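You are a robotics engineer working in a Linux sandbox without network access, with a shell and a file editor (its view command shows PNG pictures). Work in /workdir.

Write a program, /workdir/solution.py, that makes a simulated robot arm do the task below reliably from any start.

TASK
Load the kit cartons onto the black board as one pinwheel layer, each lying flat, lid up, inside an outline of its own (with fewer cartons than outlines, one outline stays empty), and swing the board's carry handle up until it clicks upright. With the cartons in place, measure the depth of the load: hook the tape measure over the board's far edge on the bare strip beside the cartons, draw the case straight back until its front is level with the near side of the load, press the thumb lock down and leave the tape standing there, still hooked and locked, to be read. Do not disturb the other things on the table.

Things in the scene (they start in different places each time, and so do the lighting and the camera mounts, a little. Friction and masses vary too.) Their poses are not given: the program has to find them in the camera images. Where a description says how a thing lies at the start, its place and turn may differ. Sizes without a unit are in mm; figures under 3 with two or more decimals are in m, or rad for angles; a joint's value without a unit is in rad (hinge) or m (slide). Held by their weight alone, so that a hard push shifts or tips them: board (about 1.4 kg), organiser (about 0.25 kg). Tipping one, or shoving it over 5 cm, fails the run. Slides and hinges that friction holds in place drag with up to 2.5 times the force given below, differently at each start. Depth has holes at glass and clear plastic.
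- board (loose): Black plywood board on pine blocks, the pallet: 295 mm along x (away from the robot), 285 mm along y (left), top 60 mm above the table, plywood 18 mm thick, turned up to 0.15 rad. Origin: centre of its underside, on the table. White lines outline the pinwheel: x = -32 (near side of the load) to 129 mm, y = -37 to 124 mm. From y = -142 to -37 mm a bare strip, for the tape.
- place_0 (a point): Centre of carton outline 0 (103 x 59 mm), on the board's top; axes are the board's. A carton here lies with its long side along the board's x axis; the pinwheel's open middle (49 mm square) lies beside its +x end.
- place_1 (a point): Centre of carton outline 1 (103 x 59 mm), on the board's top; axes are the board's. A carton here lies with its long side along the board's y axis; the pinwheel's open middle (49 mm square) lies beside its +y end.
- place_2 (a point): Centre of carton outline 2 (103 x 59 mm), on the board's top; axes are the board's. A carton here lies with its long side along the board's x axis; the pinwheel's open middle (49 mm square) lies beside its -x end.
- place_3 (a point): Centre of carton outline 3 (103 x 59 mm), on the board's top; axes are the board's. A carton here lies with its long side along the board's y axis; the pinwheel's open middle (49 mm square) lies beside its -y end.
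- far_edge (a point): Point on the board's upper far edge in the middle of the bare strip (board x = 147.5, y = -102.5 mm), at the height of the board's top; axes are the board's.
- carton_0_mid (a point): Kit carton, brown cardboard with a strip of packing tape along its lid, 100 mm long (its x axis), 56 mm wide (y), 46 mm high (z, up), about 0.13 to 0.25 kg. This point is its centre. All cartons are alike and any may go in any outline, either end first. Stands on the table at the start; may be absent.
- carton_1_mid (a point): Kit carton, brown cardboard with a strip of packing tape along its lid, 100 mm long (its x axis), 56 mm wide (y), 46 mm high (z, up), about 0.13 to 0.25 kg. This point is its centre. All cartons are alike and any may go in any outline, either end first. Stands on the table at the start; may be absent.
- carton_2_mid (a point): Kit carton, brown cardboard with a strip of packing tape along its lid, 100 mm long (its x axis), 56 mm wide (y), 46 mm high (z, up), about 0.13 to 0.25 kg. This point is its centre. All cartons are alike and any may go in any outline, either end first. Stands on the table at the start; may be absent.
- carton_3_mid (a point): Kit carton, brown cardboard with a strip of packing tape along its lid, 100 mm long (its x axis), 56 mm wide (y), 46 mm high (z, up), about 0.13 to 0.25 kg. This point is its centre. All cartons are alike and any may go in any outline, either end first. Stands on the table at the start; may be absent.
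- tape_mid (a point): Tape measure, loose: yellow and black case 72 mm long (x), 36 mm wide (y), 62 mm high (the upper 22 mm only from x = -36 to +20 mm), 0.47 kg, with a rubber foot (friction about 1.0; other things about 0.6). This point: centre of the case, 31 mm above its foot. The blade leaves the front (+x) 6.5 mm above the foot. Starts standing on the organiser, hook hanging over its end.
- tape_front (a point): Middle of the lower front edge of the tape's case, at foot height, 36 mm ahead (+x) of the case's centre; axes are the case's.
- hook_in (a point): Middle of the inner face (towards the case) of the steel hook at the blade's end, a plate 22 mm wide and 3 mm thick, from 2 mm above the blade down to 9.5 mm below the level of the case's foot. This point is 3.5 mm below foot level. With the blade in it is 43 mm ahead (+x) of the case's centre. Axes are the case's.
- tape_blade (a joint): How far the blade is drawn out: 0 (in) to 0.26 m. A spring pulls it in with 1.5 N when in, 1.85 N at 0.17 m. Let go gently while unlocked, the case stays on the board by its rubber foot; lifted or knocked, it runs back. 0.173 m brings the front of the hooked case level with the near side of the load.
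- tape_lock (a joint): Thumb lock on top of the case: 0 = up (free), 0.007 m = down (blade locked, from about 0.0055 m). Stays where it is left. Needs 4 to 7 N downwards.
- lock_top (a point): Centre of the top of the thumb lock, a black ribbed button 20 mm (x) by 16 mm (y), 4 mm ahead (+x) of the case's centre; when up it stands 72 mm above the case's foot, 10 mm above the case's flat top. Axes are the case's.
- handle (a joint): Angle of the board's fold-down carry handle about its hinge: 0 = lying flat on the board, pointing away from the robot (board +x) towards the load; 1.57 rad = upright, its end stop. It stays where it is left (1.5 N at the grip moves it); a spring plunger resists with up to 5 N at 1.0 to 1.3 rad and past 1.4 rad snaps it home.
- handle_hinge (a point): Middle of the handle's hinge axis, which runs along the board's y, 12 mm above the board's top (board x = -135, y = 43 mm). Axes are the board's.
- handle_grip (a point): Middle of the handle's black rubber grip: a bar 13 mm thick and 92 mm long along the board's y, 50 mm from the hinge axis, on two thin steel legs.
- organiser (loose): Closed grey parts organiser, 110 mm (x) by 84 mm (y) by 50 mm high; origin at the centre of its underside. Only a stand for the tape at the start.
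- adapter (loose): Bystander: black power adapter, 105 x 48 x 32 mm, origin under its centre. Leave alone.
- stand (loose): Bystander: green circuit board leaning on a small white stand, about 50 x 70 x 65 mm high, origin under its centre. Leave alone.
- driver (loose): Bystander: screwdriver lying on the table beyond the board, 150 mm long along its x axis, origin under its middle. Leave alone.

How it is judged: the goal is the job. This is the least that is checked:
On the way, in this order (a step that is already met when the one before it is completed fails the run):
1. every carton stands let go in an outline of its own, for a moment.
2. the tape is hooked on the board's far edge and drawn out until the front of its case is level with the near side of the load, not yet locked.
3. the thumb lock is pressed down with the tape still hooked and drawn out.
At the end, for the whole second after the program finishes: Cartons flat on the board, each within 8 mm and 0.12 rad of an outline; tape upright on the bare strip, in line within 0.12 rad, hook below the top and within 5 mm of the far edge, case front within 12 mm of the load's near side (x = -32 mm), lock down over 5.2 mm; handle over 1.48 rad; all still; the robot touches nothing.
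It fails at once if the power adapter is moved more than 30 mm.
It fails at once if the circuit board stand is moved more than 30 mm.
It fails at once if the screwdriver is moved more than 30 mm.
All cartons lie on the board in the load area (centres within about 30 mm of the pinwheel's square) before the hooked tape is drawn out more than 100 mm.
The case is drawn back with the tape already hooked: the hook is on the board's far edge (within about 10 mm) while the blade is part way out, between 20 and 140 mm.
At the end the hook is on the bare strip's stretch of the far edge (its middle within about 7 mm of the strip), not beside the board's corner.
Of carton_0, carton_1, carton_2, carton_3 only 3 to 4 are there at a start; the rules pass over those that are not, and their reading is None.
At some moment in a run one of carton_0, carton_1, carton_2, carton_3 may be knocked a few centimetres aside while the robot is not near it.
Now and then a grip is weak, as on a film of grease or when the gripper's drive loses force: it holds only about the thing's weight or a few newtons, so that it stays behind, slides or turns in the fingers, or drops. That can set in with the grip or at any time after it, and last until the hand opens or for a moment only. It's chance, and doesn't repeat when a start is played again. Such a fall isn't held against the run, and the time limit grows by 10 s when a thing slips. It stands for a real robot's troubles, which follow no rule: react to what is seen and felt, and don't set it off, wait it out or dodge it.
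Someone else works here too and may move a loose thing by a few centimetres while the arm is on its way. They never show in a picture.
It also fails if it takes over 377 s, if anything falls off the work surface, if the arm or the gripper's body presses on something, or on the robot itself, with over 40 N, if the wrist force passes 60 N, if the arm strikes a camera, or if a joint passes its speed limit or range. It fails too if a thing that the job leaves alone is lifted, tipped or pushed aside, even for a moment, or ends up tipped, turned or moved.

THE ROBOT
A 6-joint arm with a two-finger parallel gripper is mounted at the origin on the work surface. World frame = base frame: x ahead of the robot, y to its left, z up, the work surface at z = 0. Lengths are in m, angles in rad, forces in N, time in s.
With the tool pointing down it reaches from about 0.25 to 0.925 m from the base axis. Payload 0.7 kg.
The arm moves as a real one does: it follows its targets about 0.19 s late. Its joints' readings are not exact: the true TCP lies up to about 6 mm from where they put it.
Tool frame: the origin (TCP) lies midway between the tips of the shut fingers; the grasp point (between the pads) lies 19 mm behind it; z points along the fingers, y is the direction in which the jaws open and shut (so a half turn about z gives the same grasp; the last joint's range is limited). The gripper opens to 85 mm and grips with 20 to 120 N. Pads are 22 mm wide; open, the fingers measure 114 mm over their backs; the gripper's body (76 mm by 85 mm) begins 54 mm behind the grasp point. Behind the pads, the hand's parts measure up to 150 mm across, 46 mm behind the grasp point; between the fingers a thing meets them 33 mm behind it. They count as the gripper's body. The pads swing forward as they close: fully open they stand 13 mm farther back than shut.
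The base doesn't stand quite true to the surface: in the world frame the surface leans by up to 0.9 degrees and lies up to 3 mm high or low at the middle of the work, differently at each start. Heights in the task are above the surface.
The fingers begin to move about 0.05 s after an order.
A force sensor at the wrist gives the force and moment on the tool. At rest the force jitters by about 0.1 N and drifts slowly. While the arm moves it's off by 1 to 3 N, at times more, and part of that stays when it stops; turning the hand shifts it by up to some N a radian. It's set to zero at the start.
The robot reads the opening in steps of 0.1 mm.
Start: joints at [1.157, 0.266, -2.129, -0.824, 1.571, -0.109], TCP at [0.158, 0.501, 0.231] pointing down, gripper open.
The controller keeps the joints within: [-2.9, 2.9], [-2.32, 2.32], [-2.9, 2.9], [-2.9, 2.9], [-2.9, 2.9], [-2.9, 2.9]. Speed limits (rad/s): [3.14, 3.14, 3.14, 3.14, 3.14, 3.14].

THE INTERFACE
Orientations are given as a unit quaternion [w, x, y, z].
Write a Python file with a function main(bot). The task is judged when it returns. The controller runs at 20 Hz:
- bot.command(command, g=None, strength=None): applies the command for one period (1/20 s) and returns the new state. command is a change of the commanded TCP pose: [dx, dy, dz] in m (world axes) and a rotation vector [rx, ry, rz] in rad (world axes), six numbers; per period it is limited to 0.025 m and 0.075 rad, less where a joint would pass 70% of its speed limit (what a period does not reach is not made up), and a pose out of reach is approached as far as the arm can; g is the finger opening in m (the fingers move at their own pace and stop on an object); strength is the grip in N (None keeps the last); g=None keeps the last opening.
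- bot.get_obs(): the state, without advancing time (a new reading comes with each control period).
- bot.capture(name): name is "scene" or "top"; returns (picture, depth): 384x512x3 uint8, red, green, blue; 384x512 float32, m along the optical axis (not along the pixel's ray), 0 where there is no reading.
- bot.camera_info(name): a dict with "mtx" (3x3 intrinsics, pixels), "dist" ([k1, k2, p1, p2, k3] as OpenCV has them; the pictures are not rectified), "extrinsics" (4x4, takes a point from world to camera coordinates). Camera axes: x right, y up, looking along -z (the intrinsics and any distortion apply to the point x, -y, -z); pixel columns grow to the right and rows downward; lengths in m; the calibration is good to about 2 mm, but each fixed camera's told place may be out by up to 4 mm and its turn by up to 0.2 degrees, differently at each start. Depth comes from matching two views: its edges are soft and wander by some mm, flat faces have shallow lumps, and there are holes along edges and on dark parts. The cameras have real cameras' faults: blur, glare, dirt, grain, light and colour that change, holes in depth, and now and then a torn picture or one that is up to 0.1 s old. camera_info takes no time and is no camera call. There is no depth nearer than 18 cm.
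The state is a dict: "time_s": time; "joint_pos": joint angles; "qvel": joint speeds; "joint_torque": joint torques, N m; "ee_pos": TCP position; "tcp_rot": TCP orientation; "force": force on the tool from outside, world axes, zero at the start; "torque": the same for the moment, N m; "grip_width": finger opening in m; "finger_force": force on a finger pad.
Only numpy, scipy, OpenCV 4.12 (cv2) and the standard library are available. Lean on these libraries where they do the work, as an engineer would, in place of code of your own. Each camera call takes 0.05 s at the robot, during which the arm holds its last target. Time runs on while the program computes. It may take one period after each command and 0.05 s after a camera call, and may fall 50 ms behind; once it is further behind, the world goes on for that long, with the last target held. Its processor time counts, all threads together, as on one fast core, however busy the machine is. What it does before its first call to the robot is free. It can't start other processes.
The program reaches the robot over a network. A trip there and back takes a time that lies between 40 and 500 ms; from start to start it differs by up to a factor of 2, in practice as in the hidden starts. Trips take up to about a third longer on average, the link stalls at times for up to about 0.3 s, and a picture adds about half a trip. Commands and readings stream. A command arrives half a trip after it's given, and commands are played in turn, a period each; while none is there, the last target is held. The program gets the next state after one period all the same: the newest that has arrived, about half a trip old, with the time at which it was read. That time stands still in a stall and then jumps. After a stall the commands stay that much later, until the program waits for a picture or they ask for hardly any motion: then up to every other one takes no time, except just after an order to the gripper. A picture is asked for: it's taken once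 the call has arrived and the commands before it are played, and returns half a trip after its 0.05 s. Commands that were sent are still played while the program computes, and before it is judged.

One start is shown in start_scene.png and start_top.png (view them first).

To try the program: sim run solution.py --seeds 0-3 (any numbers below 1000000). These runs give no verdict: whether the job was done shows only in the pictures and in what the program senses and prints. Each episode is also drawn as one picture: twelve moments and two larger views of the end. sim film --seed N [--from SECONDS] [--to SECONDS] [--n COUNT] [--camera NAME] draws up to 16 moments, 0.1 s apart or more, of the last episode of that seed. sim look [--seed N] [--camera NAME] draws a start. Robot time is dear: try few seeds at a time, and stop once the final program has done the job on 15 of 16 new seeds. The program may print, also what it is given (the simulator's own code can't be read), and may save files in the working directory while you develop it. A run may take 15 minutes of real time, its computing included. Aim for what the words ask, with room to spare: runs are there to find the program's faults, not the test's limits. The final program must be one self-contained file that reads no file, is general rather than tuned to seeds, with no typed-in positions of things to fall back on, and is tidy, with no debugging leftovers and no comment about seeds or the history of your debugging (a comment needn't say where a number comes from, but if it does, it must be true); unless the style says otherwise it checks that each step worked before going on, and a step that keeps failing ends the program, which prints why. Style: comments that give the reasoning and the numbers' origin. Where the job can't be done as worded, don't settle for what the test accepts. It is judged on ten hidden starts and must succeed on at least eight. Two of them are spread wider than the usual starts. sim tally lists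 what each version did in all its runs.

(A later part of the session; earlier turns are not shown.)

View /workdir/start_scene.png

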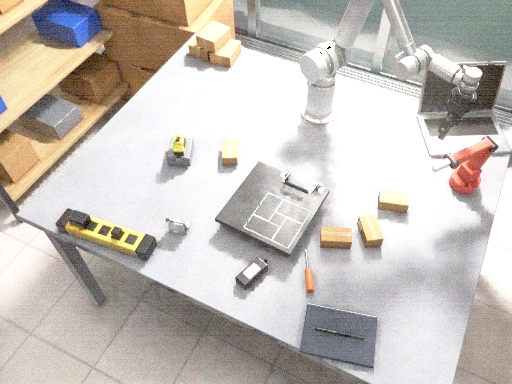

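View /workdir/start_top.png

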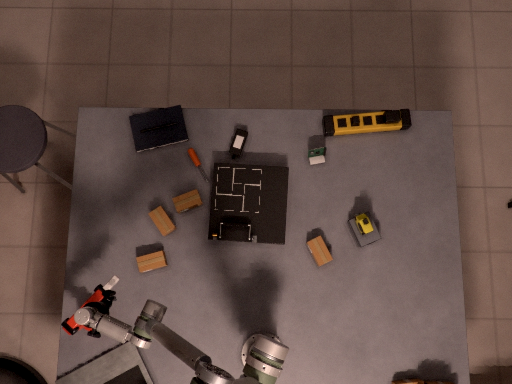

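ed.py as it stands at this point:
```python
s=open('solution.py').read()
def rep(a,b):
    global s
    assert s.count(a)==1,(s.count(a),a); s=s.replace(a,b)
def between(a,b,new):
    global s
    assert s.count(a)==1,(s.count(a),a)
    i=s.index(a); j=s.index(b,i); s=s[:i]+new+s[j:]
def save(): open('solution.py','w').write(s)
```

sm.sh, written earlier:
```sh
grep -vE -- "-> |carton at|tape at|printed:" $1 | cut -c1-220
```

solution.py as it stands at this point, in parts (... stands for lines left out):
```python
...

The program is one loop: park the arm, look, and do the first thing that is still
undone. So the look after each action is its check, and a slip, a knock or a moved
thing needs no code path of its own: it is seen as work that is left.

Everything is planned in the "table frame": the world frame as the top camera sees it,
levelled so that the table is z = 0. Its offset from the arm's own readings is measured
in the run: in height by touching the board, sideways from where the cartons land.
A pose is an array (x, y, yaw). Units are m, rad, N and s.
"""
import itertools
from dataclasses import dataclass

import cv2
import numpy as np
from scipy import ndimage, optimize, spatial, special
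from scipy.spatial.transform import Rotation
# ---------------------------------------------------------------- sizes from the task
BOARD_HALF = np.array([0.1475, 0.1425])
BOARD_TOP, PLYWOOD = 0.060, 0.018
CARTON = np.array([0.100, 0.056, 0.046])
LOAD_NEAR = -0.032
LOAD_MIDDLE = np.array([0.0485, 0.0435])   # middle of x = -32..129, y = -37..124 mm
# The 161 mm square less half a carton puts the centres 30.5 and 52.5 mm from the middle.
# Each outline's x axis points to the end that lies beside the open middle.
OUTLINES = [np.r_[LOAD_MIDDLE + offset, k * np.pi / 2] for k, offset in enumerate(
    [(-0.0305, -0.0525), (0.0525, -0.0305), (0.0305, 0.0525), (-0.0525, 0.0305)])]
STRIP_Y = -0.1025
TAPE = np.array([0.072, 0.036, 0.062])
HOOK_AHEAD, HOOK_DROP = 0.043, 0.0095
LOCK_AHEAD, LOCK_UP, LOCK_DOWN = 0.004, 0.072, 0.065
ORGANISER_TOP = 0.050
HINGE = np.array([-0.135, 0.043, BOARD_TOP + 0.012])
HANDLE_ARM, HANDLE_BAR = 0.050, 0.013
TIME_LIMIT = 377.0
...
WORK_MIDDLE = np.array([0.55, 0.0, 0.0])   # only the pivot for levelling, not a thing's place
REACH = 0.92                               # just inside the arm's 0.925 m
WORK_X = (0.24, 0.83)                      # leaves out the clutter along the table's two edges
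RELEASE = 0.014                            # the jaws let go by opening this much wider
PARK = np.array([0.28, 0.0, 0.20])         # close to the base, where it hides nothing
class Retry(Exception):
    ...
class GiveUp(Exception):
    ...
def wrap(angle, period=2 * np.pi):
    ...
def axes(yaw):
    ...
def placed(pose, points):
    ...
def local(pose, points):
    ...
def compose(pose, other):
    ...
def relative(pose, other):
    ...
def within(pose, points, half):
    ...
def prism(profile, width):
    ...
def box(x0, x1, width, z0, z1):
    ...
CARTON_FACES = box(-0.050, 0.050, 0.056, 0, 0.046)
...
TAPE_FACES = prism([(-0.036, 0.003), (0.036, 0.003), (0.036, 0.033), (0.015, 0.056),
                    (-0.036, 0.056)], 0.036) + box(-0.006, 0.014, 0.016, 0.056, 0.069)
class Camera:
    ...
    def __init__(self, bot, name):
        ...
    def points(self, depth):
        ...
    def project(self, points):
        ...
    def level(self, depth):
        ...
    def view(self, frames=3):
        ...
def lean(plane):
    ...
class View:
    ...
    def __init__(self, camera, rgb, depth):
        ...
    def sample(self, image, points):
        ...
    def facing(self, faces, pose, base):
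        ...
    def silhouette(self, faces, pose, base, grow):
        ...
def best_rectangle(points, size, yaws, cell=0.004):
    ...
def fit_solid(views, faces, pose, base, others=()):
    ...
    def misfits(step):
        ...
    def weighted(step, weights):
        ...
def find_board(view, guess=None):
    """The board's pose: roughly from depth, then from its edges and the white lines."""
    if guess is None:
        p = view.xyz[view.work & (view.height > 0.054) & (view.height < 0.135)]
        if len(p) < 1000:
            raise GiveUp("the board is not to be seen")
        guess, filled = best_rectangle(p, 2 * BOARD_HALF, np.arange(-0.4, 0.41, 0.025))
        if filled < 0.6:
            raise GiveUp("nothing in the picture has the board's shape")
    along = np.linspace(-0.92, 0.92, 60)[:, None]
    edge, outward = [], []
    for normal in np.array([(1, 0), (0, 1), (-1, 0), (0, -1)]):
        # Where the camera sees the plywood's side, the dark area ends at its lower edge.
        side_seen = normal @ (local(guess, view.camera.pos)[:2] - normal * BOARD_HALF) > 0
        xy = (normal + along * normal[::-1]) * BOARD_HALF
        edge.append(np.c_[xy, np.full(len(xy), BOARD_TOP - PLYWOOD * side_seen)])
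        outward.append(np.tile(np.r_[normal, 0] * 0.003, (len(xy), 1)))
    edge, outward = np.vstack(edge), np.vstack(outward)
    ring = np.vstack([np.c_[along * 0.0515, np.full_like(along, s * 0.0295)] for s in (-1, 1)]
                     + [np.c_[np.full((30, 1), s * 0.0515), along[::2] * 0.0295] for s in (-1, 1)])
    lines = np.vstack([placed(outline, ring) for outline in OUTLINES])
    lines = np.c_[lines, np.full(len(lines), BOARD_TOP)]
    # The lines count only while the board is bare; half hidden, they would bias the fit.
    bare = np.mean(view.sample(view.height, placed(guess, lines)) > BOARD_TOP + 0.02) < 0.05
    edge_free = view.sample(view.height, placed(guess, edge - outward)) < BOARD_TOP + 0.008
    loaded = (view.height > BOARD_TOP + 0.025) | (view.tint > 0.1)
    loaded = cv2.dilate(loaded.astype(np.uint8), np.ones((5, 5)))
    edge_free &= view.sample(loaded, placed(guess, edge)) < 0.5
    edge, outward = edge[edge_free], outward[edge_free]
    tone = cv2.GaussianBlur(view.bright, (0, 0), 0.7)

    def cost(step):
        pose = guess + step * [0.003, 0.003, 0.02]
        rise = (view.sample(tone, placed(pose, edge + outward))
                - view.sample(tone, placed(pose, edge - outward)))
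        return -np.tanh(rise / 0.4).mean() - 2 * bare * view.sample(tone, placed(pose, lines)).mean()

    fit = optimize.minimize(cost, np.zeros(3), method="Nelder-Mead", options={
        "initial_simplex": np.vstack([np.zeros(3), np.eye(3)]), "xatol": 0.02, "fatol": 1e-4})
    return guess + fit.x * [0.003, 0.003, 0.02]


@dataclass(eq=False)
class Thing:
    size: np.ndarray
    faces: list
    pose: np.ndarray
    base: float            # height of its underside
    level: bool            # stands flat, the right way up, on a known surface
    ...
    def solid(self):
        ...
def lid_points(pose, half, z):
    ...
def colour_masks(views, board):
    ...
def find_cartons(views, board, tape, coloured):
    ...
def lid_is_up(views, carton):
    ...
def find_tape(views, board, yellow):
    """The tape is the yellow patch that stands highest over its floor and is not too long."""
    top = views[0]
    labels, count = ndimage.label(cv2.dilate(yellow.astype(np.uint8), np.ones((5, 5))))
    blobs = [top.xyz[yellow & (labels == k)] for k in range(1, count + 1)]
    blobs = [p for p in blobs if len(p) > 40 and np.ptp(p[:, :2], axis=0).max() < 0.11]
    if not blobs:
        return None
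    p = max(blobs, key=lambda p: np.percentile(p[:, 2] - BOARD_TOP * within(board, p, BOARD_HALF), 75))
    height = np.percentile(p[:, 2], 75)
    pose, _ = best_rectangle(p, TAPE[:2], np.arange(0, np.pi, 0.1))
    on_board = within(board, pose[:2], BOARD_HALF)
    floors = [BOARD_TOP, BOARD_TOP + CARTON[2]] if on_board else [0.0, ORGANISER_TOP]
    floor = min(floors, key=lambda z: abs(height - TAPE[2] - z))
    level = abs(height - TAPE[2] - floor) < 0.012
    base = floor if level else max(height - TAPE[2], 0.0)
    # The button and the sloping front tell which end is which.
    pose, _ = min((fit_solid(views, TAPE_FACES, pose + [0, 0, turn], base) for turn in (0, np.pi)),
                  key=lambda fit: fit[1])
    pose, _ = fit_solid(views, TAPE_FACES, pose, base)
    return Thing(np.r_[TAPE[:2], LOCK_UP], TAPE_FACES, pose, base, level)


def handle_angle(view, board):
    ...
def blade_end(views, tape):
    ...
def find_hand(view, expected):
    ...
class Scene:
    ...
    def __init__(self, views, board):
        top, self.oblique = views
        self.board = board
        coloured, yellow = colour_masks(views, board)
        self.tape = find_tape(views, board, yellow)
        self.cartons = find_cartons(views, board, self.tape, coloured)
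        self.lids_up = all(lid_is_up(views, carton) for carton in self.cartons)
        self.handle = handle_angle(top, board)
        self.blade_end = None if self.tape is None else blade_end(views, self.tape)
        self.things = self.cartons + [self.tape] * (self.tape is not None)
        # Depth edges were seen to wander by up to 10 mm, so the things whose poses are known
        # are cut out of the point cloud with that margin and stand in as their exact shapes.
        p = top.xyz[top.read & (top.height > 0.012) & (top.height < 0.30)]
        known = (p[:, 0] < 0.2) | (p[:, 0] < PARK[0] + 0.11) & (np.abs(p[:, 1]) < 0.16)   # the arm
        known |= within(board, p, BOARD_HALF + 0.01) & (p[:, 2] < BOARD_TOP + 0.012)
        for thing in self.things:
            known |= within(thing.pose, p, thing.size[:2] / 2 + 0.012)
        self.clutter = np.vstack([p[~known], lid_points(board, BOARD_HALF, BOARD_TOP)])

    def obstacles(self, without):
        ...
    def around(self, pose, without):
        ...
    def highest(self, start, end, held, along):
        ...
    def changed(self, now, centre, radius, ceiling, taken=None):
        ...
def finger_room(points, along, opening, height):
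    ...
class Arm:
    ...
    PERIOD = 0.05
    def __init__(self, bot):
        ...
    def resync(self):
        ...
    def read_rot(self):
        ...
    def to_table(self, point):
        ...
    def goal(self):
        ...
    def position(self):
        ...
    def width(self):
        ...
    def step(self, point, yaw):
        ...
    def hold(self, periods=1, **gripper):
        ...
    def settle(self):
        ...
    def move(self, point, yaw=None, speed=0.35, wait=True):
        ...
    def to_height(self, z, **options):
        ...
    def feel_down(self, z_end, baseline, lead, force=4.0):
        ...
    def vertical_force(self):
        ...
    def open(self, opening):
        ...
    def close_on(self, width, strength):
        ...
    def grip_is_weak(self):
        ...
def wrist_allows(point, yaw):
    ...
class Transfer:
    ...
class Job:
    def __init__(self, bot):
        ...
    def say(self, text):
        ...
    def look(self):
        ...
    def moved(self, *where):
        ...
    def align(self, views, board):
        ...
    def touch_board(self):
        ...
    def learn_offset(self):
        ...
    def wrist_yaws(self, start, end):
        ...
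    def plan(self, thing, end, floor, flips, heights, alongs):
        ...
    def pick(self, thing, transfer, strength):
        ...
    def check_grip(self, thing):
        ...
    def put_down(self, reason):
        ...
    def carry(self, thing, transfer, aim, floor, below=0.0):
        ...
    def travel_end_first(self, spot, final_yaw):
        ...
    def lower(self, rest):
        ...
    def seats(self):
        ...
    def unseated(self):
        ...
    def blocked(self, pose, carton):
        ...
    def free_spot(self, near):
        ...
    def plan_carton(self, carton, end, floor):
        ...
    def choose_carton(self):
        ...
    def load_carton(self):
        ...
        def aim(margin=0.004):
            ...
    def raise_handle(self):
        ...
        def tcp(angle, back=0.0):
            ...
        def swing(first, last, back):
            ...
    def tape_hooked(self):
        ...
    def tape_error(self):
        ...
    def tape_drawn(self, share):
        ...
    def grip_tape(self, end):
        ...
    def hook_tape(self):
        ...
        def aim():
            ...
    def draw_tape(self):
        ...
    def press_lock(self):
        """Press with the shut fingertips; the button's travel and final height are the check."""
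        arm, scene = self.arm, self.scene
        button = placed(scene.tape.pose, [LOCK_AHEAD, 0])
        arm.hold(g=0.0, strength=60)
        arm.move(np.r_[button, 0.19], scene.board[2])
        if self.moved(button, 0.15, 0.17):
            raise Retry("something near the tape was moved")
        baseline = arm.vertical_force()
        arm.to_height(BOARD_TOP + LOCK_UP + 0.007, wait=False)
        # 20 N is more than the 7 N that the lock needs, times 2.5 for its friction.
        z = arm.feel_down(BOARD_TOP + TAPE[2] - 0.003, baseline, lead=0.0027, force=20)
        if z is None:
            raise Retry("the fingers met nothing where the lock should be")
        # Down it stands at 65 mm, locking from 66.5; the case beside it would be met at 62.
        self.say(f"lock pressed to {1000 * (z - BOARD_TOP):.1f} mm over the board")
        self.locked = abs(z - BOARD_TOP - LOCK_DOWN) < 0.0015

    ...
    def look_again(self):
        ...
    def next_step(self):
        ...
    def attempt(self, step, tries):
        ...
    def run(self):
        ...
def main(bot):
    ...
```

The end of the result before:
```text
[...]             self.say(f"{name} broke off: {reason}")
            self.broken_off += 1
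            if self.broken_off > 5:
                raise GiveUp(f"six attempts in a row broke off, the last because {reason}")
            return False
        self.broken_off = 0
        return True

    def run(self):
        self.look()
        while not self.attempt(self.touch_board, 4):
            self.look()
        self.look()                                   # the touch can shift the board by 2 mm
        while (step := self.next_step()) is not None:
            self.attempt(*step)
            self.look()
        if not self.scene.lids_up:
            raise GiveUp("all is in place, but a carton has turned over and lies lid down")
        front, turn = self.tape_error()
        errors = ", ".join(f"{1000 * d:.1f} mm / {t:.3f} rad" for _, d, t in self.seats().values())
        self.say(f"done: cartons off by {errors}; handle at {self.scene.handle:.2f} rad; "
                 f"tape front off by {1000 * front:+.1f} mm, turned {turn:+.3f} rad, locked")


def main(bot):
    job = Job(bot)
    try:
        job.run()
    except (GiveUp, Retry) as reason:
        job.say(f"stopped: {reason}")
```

```bash
cd /workdir && cat > e11.py <<'EOF'
from ed import *
rep("in the run: in height by touching the board, sideways from where the cartons land.",
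    "in the run: in height by touching the board, sideways by sighting the hand and then from\nwhere the cartons land.")
rep("# Each outline's x axis points to the end that lies beside the open middle.",
    "# Which way round the pinwheel runs was read from the pictures. Each outline's x axis\n# points to the end that lies beside the open middle.")
rep("# stands flat, the right way up, on a known surface","# its top is at the height it has standing on a known surface")
rep("self.things = self.cartons + [self.tape] * (self.tape is not None)","self.things = [thing for thing in self.cartons + [self.tape] if thing is not None]")
rep("Press with the shut fingertips; the button's travel and final height are the check.","Press with the shut fingertips; the height at which they stop is the check.")
rep('''    p = max(blobs, key=lambda p: np.percentile(p[:, 2] - BOARD_TOP * within(board, p, BOARD_HALF), 75))
''','''    p = max(blobs, key=lambda blob: np.percentile(
        blob[:, 2] - BOARD_TOP * within(board, blob, BOARD_HALF), 75))
''')
save()
EOF
python3 e11.py; grep -n "DBG\|seed" solution.py; sim run solution.py --seeds 200-203 > f1.txt 2>&1; cat f1.txt | cut -c1-220
```

```text
seed 200: ran (214.59 s, 7.42 s of it while the program computed)
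  peaks (forces smoothed over 0.04 s; joint_speed as a share of its limit): {'wrist_N': 36.47, 'joint_speed': 0.37}
  printed:
       4.6 s  hand sighted; hand-eye offset [4.  0.7 1.3] mm
      11.2 s  touched the board +0.4 mm from where it was seen
      14.7 s  carton at [0.562 0.24  2.755] to outline 0, gripped 0 mm off centre, 14 mm of room
      27.8 s  load_carton broke off: it slipped in the fingers
      32.2 s  carton at [0.562 0.239 2.775] to outline 0, gripped 0 mm off centre, 14 mm of room
      55.4 s  carton landed [-5.2  1.7] mm from its aim; hand-eye offset now [ 6.3 -0.8  1.7] mm
      55.4 s  carton at [ 0.557 -0.015 -0.093] to outline 0, gripped 0 mm off centre, 14 mm of room
      70.2 s  carton landed [ 1.2 -0. ] mm from its aim; hand-eye offset now [ 6.3 -0.8  1.7] mm
      70.2 s  carton at [ 0.55  -0.308  2.297] to outline 3, gripped 0 mm off centre, 14 mm of room
      93.3 s  carton landed [0.5 1.2] mm from its aim; hand-eye offset now [ 6.  -0.8  1.7] mm
      93.3 s  carton at [ 0.425 -0.234  1.552] to outline 2, gripped 0 mm off centre, 14 mm of room
     118.9 s  carton landed [-0.2  0.4] mm from its aim; hand-eye offset now [ 6.  -1.   1.7] mm
     118.9 s  carton at [0.437 0.381 0.106] to outline 1, gripped -31 mm off centre, 11 mm of room
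     146.0 s  carton landed [ 0.9 -3.1] mm from its aim; hand-eye offset now [ 5.5 -0.5  1.7] mm
     162.0 s  tape at [0.426 0.253 0.335] to the far edge
     209.5 s  lock pressed to 65.1 mm over the board
     212.8 s  done: cartons off by 0.3 mm / 0.004 rad, 3.3 mm / 0.036 rad, 1.2 mm / 0.003 rad, 1.3 mm / 0.022 rad; handle at 1.53 rad; tape front off by +1.8 mm, turned +0.007 rad, locked
seed 201: ran (211.97 s, 7.61 s of it while the program computed)
  peaks (forces smoothed over 0.04 s; joint_speed as a share of its limit): {'wrist_N': 37.27, 'joint_speed': 0.41}; upsets: ['carton_2 knocked at 11.5 s']
  printed:
       4.2 s  hand sighted; hand-eye offset [-1.3 -5.6  0.2] mm
      11.5 s  touched the board -2.5 mm from where it was seen
      14.7 s  carton at [ 0.522 -0.186  1.986] to outline 0, gripped 0 mm off centre, 14 mm of room
      35.8 s  carton landed [-4.9  0.4] mm from its aim; hand-eye offset now [ 1.5 -6.  -2.3] mm
      35.8 s  carton at [0.572 0.057 0.035] to outline 0, gripped 0 mm off centre, 14 mm of room
      51.7 s  carton landed [0.7 0.2] mm from its aim; hand-eye offset now [ 1.4 -6.1 -2.3] mm
      51.7 s  carton at [ 0.506 -0.329  1.835] to outline 3, gripped 0 mm off centre, 14 mm of room
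      68.7 s  load_carton broke off: it slipped in the fingers
      72.7 s  carton at [ 0.51 -0.32  1.83] to outline 3, gripped 0 mm off centre, 14 mm of room
      95.2 s  carton landed [ 0.2 -0.9] mm from its aim; hand-eye offset now [ 1.3 -6.1 -2.3] mm
      95.2 s  carton at [0.352 0.352 0.747] to outline 2, gripped 0 mm off centre, 14 mm of room
     119.5 s  carton landed [2.2 0.5] mm from its aim; hand-eye offset now [ 1.2 -6.3 -2.3] mm
     119.5 s  carton at [0.474 0.522 0.051] to outline 1, gripped -31 mm off centre, 9 mm of room
     138.9 s  touched down 6 mm early
     145.9 s  carton landed [-0.1 -1.3] mm from its aim; hand-eye offset now [ 1.3 -6.1 -2.3] mm
     161.3 s  tape at [0.522 0.401 5.97 ] to the far edge
     207.1 s  lock pressed to 65.2 mm over the board
     210.1 s  done: cartons off by 0.8 mm / 0.020 rad, 1.4 mm / 0.024 rad, 1.8 mm / 0.006 rad, 1.1 mm / 0.027 rad; handle at 1.57 rad; tape front off by +2.1 mm, turned +0.004 rad, locked
seed 202: ran (185.41 s, 6.02 s of it while the program computed)
  peaks (forces smoothed over 0.04 s; joint_speed as a share of its limit): {'wrist_N': 31.17, 'joint_speed': 0.5}; upsets: ['carton_0 knocked at 36.0 s']
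  printed:
       5.0 s  hand sighted; hand-eye offset [-1.1 -2.7  0.2] mm
      12.7 s  touched the board -1.7 mm from where it was seen
      16.7 s  carton at [ 0.648 -0.288  2.615] to outline 0, gripped 0 mm off centre, 14 mm of room
      39.3 s  carton landed [0.1 0.8] mm from its aim; hand-eye offset now [-0.9 -3.5 -1.5] mm
      39.3 s  carton at [0.535 0.406 0.643] to outline 3, gripped 0 mm off centre, 14 mm of room
      64.7 s  carton landed [-0.8  4.5] mm from its aim; hand-eye offset now [ 0.1 -3.7 -1.5] mm
      64.7 s  carton at [0.552 0.119 4.765] to outline 3, gripped 0 mm off centre, 14 mm of room
      80.8 s  carton landed [ 0.6 -0. ] mm from its aim; hand-eye offset now [-0.3 -3.7 -1.5] mm
      80.8 s  carton at [ 0.43  -0.384  1.339] to outline 2, gripped 0 mm off centre, 14 mm of room
     108.4 s  carton landed [-2.4  0.5] mm from its aim; hand-eye offset now [-0.1 -4.3 -1.5] mm
     126.9 s  tape at [0.35  0.284 5.442] to the far edge
     179.9 s  lock pressed to 65.1 mm over the board
     183.6 s  done: cartons off by 3.5 mm / 0.019 rad, 3.4 mm / 0.018 rad, 0.2 mm / 0.000 rad; handle at 1.66 rad; tape front off by +0.5 mm, turned -0.002 rad, locked
seed 203: ran (210.57 s, 7.81 s of it while the program computed)
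  peaks (forces smoothed over 0.04 s; joint_speed as a share of its limit): {'wrist_N': 30.32, 'joint_speed': 0.48}; upsets: ['carton_3 knocked at 15.7 s', 'carton_0 was moved 23 mm at 55.4 s']
  printed:
       4.3 s  hand sighted; hand-eye offset [ 1.5 -8.8  1.2] mm
      10.9 s  touched the board +1.4 mm from where it was seen
      14.2 s  carton at [ 0.588 -0.385  1.838] to outline 0, gripped 0 mm off centre, 14 mm of room
      36.5 s  carton landed [-2.8  3.7] mm from its aim; hand-eye offset now [  1.1 -12.2   2.6] mm
      36.5 s  carton at [ 0.591  0.076 -0.053] to outline 0, gripped 0 mm off centre, 14 mm of room
      51.2 s  carton landed [ 1.4 -0.2] mm from its aim; hand-eye offset now [  1.2 -12.2   2.6] mm
      51.2 s  carton at [0.58  0.325 0.923] to outline 3, gripped 0 mm off centre, 14 mm of room
      73.0 s  carton landed [-1.4  3.1] mm from its aim; hand-eye offset now [  2.6 -12.3   2.6] mm
      73.0 s  carton at [ 0.381 -0.376  1.65 ] to outline 2, gripped 0 mm off centre, 14 mm of room
     100.8 s  carton landed [-2.5  0.3] mm from its aim; hand-eye offset now [  2.9 -12.2   2.6] mm
     100.8 s  carton at [0.429 0.419 2.671] to outline 1, gripped 31 mm off centre, 11 mm of room
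     127.6 s  carton landed [-0.1  0.9] mm from its aim; hand-eye offset now [  3.1 -12.3   2.6] mm
     127.6 s  carton at [0.578 0.161 4.659] to outline 3, gripped -31 mm off centre, 8 mm of room
     142.2 s  carton landed [0.8 0. ] mm from its aim; hand-eye offset now [  2.6 -12.3   2.6] mm
     158.9 s  tape at [0.439 0.525 6.047] to the far edge
     205.9 s  lock pressed to 65.1 mm over the board
     208.9 s  done: cartons off by 0.5 mm / 0.005 rad, 1.3 mm / 0.014 rad, 3.7 mm / 0.017 rad, 0.4 mm / 0.001 rad; handle at 1.52 rad; tape front off by +2.2 mm, turned +0.006 rad, locked
seed 200 drawn, picture: /workdir/pics/film_69_200.png
seed 201 drawn, picture: /workdir/pics/film_69_201.png
seed 202 drawn, picture: /workdir/pics/film_69_202.png
seed 203 drawn, picture: /workdir/pics/film_69_203.png
4 run
```

View /workdir/pics/film_69_200.png

```bash
cd /workdir && sim run solution.py --seeds 204-207 > f2.txt 2>&1; sh sm.sh f2.txt | grep -v landed
```

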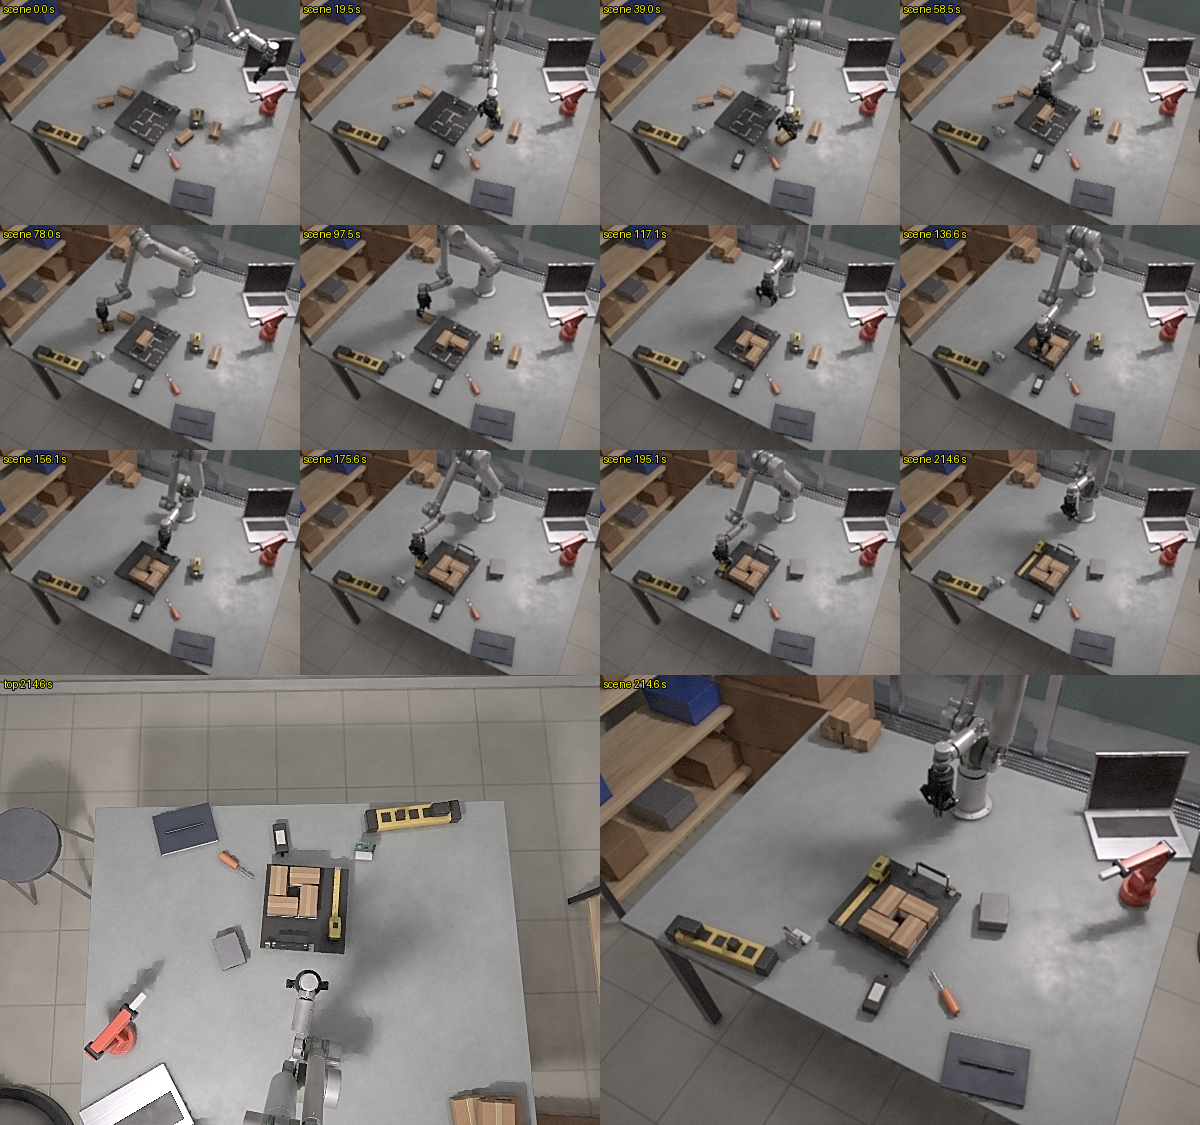

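```text
seed 204: ran (163.68 s, 6.6 s of it while the program computed)
  peaks (forces smoothed over 0.04 s; joint_speed as a share of its limit): {'wrist_N': 34.12, 'joint_speed': 0.46}; upsets: ['carton_0 knocked at 25.4 s']
       4.2 s  hand sighted; hand-eye offset [-3.6 -0.2 -0. ] mm
      10.5 s  touched the board +2.3 mm from where it was seen
     158.8 s  lock pressed to 65.1 mm over the board
     161.8 s  done: cartons off by 1.2 mm / 0.002 rad, 2.3 mm / 0.016 rad, 2.8 mm / 0.015 rad; handle at 1.53 rad; tape front off by +0.9 mm, turned -0.009 rad, locked
seed 205: ran (164.94 s, 5.12 s of it while the program computed)
  peaks (forces smoothed over 0.04 s; joint_speed as a share of its limit): {'wrist_N': 34.5, 'joint_speed': 0.45}; upsets: ['carton_0 knocked at 14.3 s', 'carton_0 was moved 21 mm at 19.8 s']
       4.5 s  hand sighted; hand-eye offset [-2.1 -7.   2. ] mm
      11.4 s  touched the board -1.4 mm from where it was seen
     160.0 s  lock pressed to 65.1 mm over the board
     163.1 s  done: cartons off by 1.1 mm / 0.003 rad, 3.0 mm / 0.003 rad, 1.2 mm / 0.014 rad; handle at 1.59 rad; tape front off by +1.2 mm, turned -0.001 rad, locked
seed 206: ran (254.18 s, 8.82 s of it while the program computed)
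  peaks (forces smoothed over 0.04 s; joint_speed as a share of its limit): {'wrist_N': 36.63, 'joint_speed': 0.62}; upsets: ['carton_0 was moved 22 mm at 17.7 s', 'carton_2 knocked at 68.7 s']
       4.6 s  hand sighted; hand-eye offset [ 0.7 -4.4 -1. ] mm
      11.8 s  touched the board -1.0 mm from where it was seen
      18.4 s  load_carton broke off: something was moved while the arm was on its way
      78.8 s  load_carton broke off: the fingers closed to 66 mm, not on the thing's width
      90.6 s  load_carton broke off: the fingers closed to 68 mm, not on the thing's width
     249.0 s  lock pressed to 65.1 mm over the board
     252.2 s  done: cartons off by 2.9 mm / 0.046 rad, 2.7 mm / 0.033 rad, 0.8 mm / 0.021 rad, 1.5 mm / 0.050 rad; handle at 1.58 rad; tape front off by +1.9 mm, turned +0.002 rad, locked
seed 207: ran (169.98 s, 6.24 s of it while the program computed)
  peaks (forces smoothed over 0.04 s; joint_speed as a share of its limit): {'wrist_N': 32.83, 'joint_speed': 0.49}; upsets: ['carton_0 was moved 16 mm at 17.1 s', 'carton_1 knocked at 49.1 s']
       4.4 s  hand sighted; hand-eye offset [ 5.9 -4.8  2.6] mm
      11.2 s  touched the board +0.6 mm from where it was seen
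      27.1 s  load_carton broke off: it slipped in the fingers
     165.0 s  lock pressed to 65.2 mm over the board
     168.1 s  done: cartons off by 1.5 mm / 0.006 rad, 3.2 mm / 0.012 rad, 2.5 mm / 0.019 rad; handle at 1.50 rad; tape front off by +0.9 mm, turned -0.005 rad, locked
seed 204 drawn, picture: /workdir/pics/film_73_204.png
seed 205 drawn, picture: /workdir/pics/film_73_205.png
seed 206 drawn, picture: /workdir/pics/film_73_206.png
seed 207 drawn, picture: /workdir/pics/film_73_207.png
4 run
```

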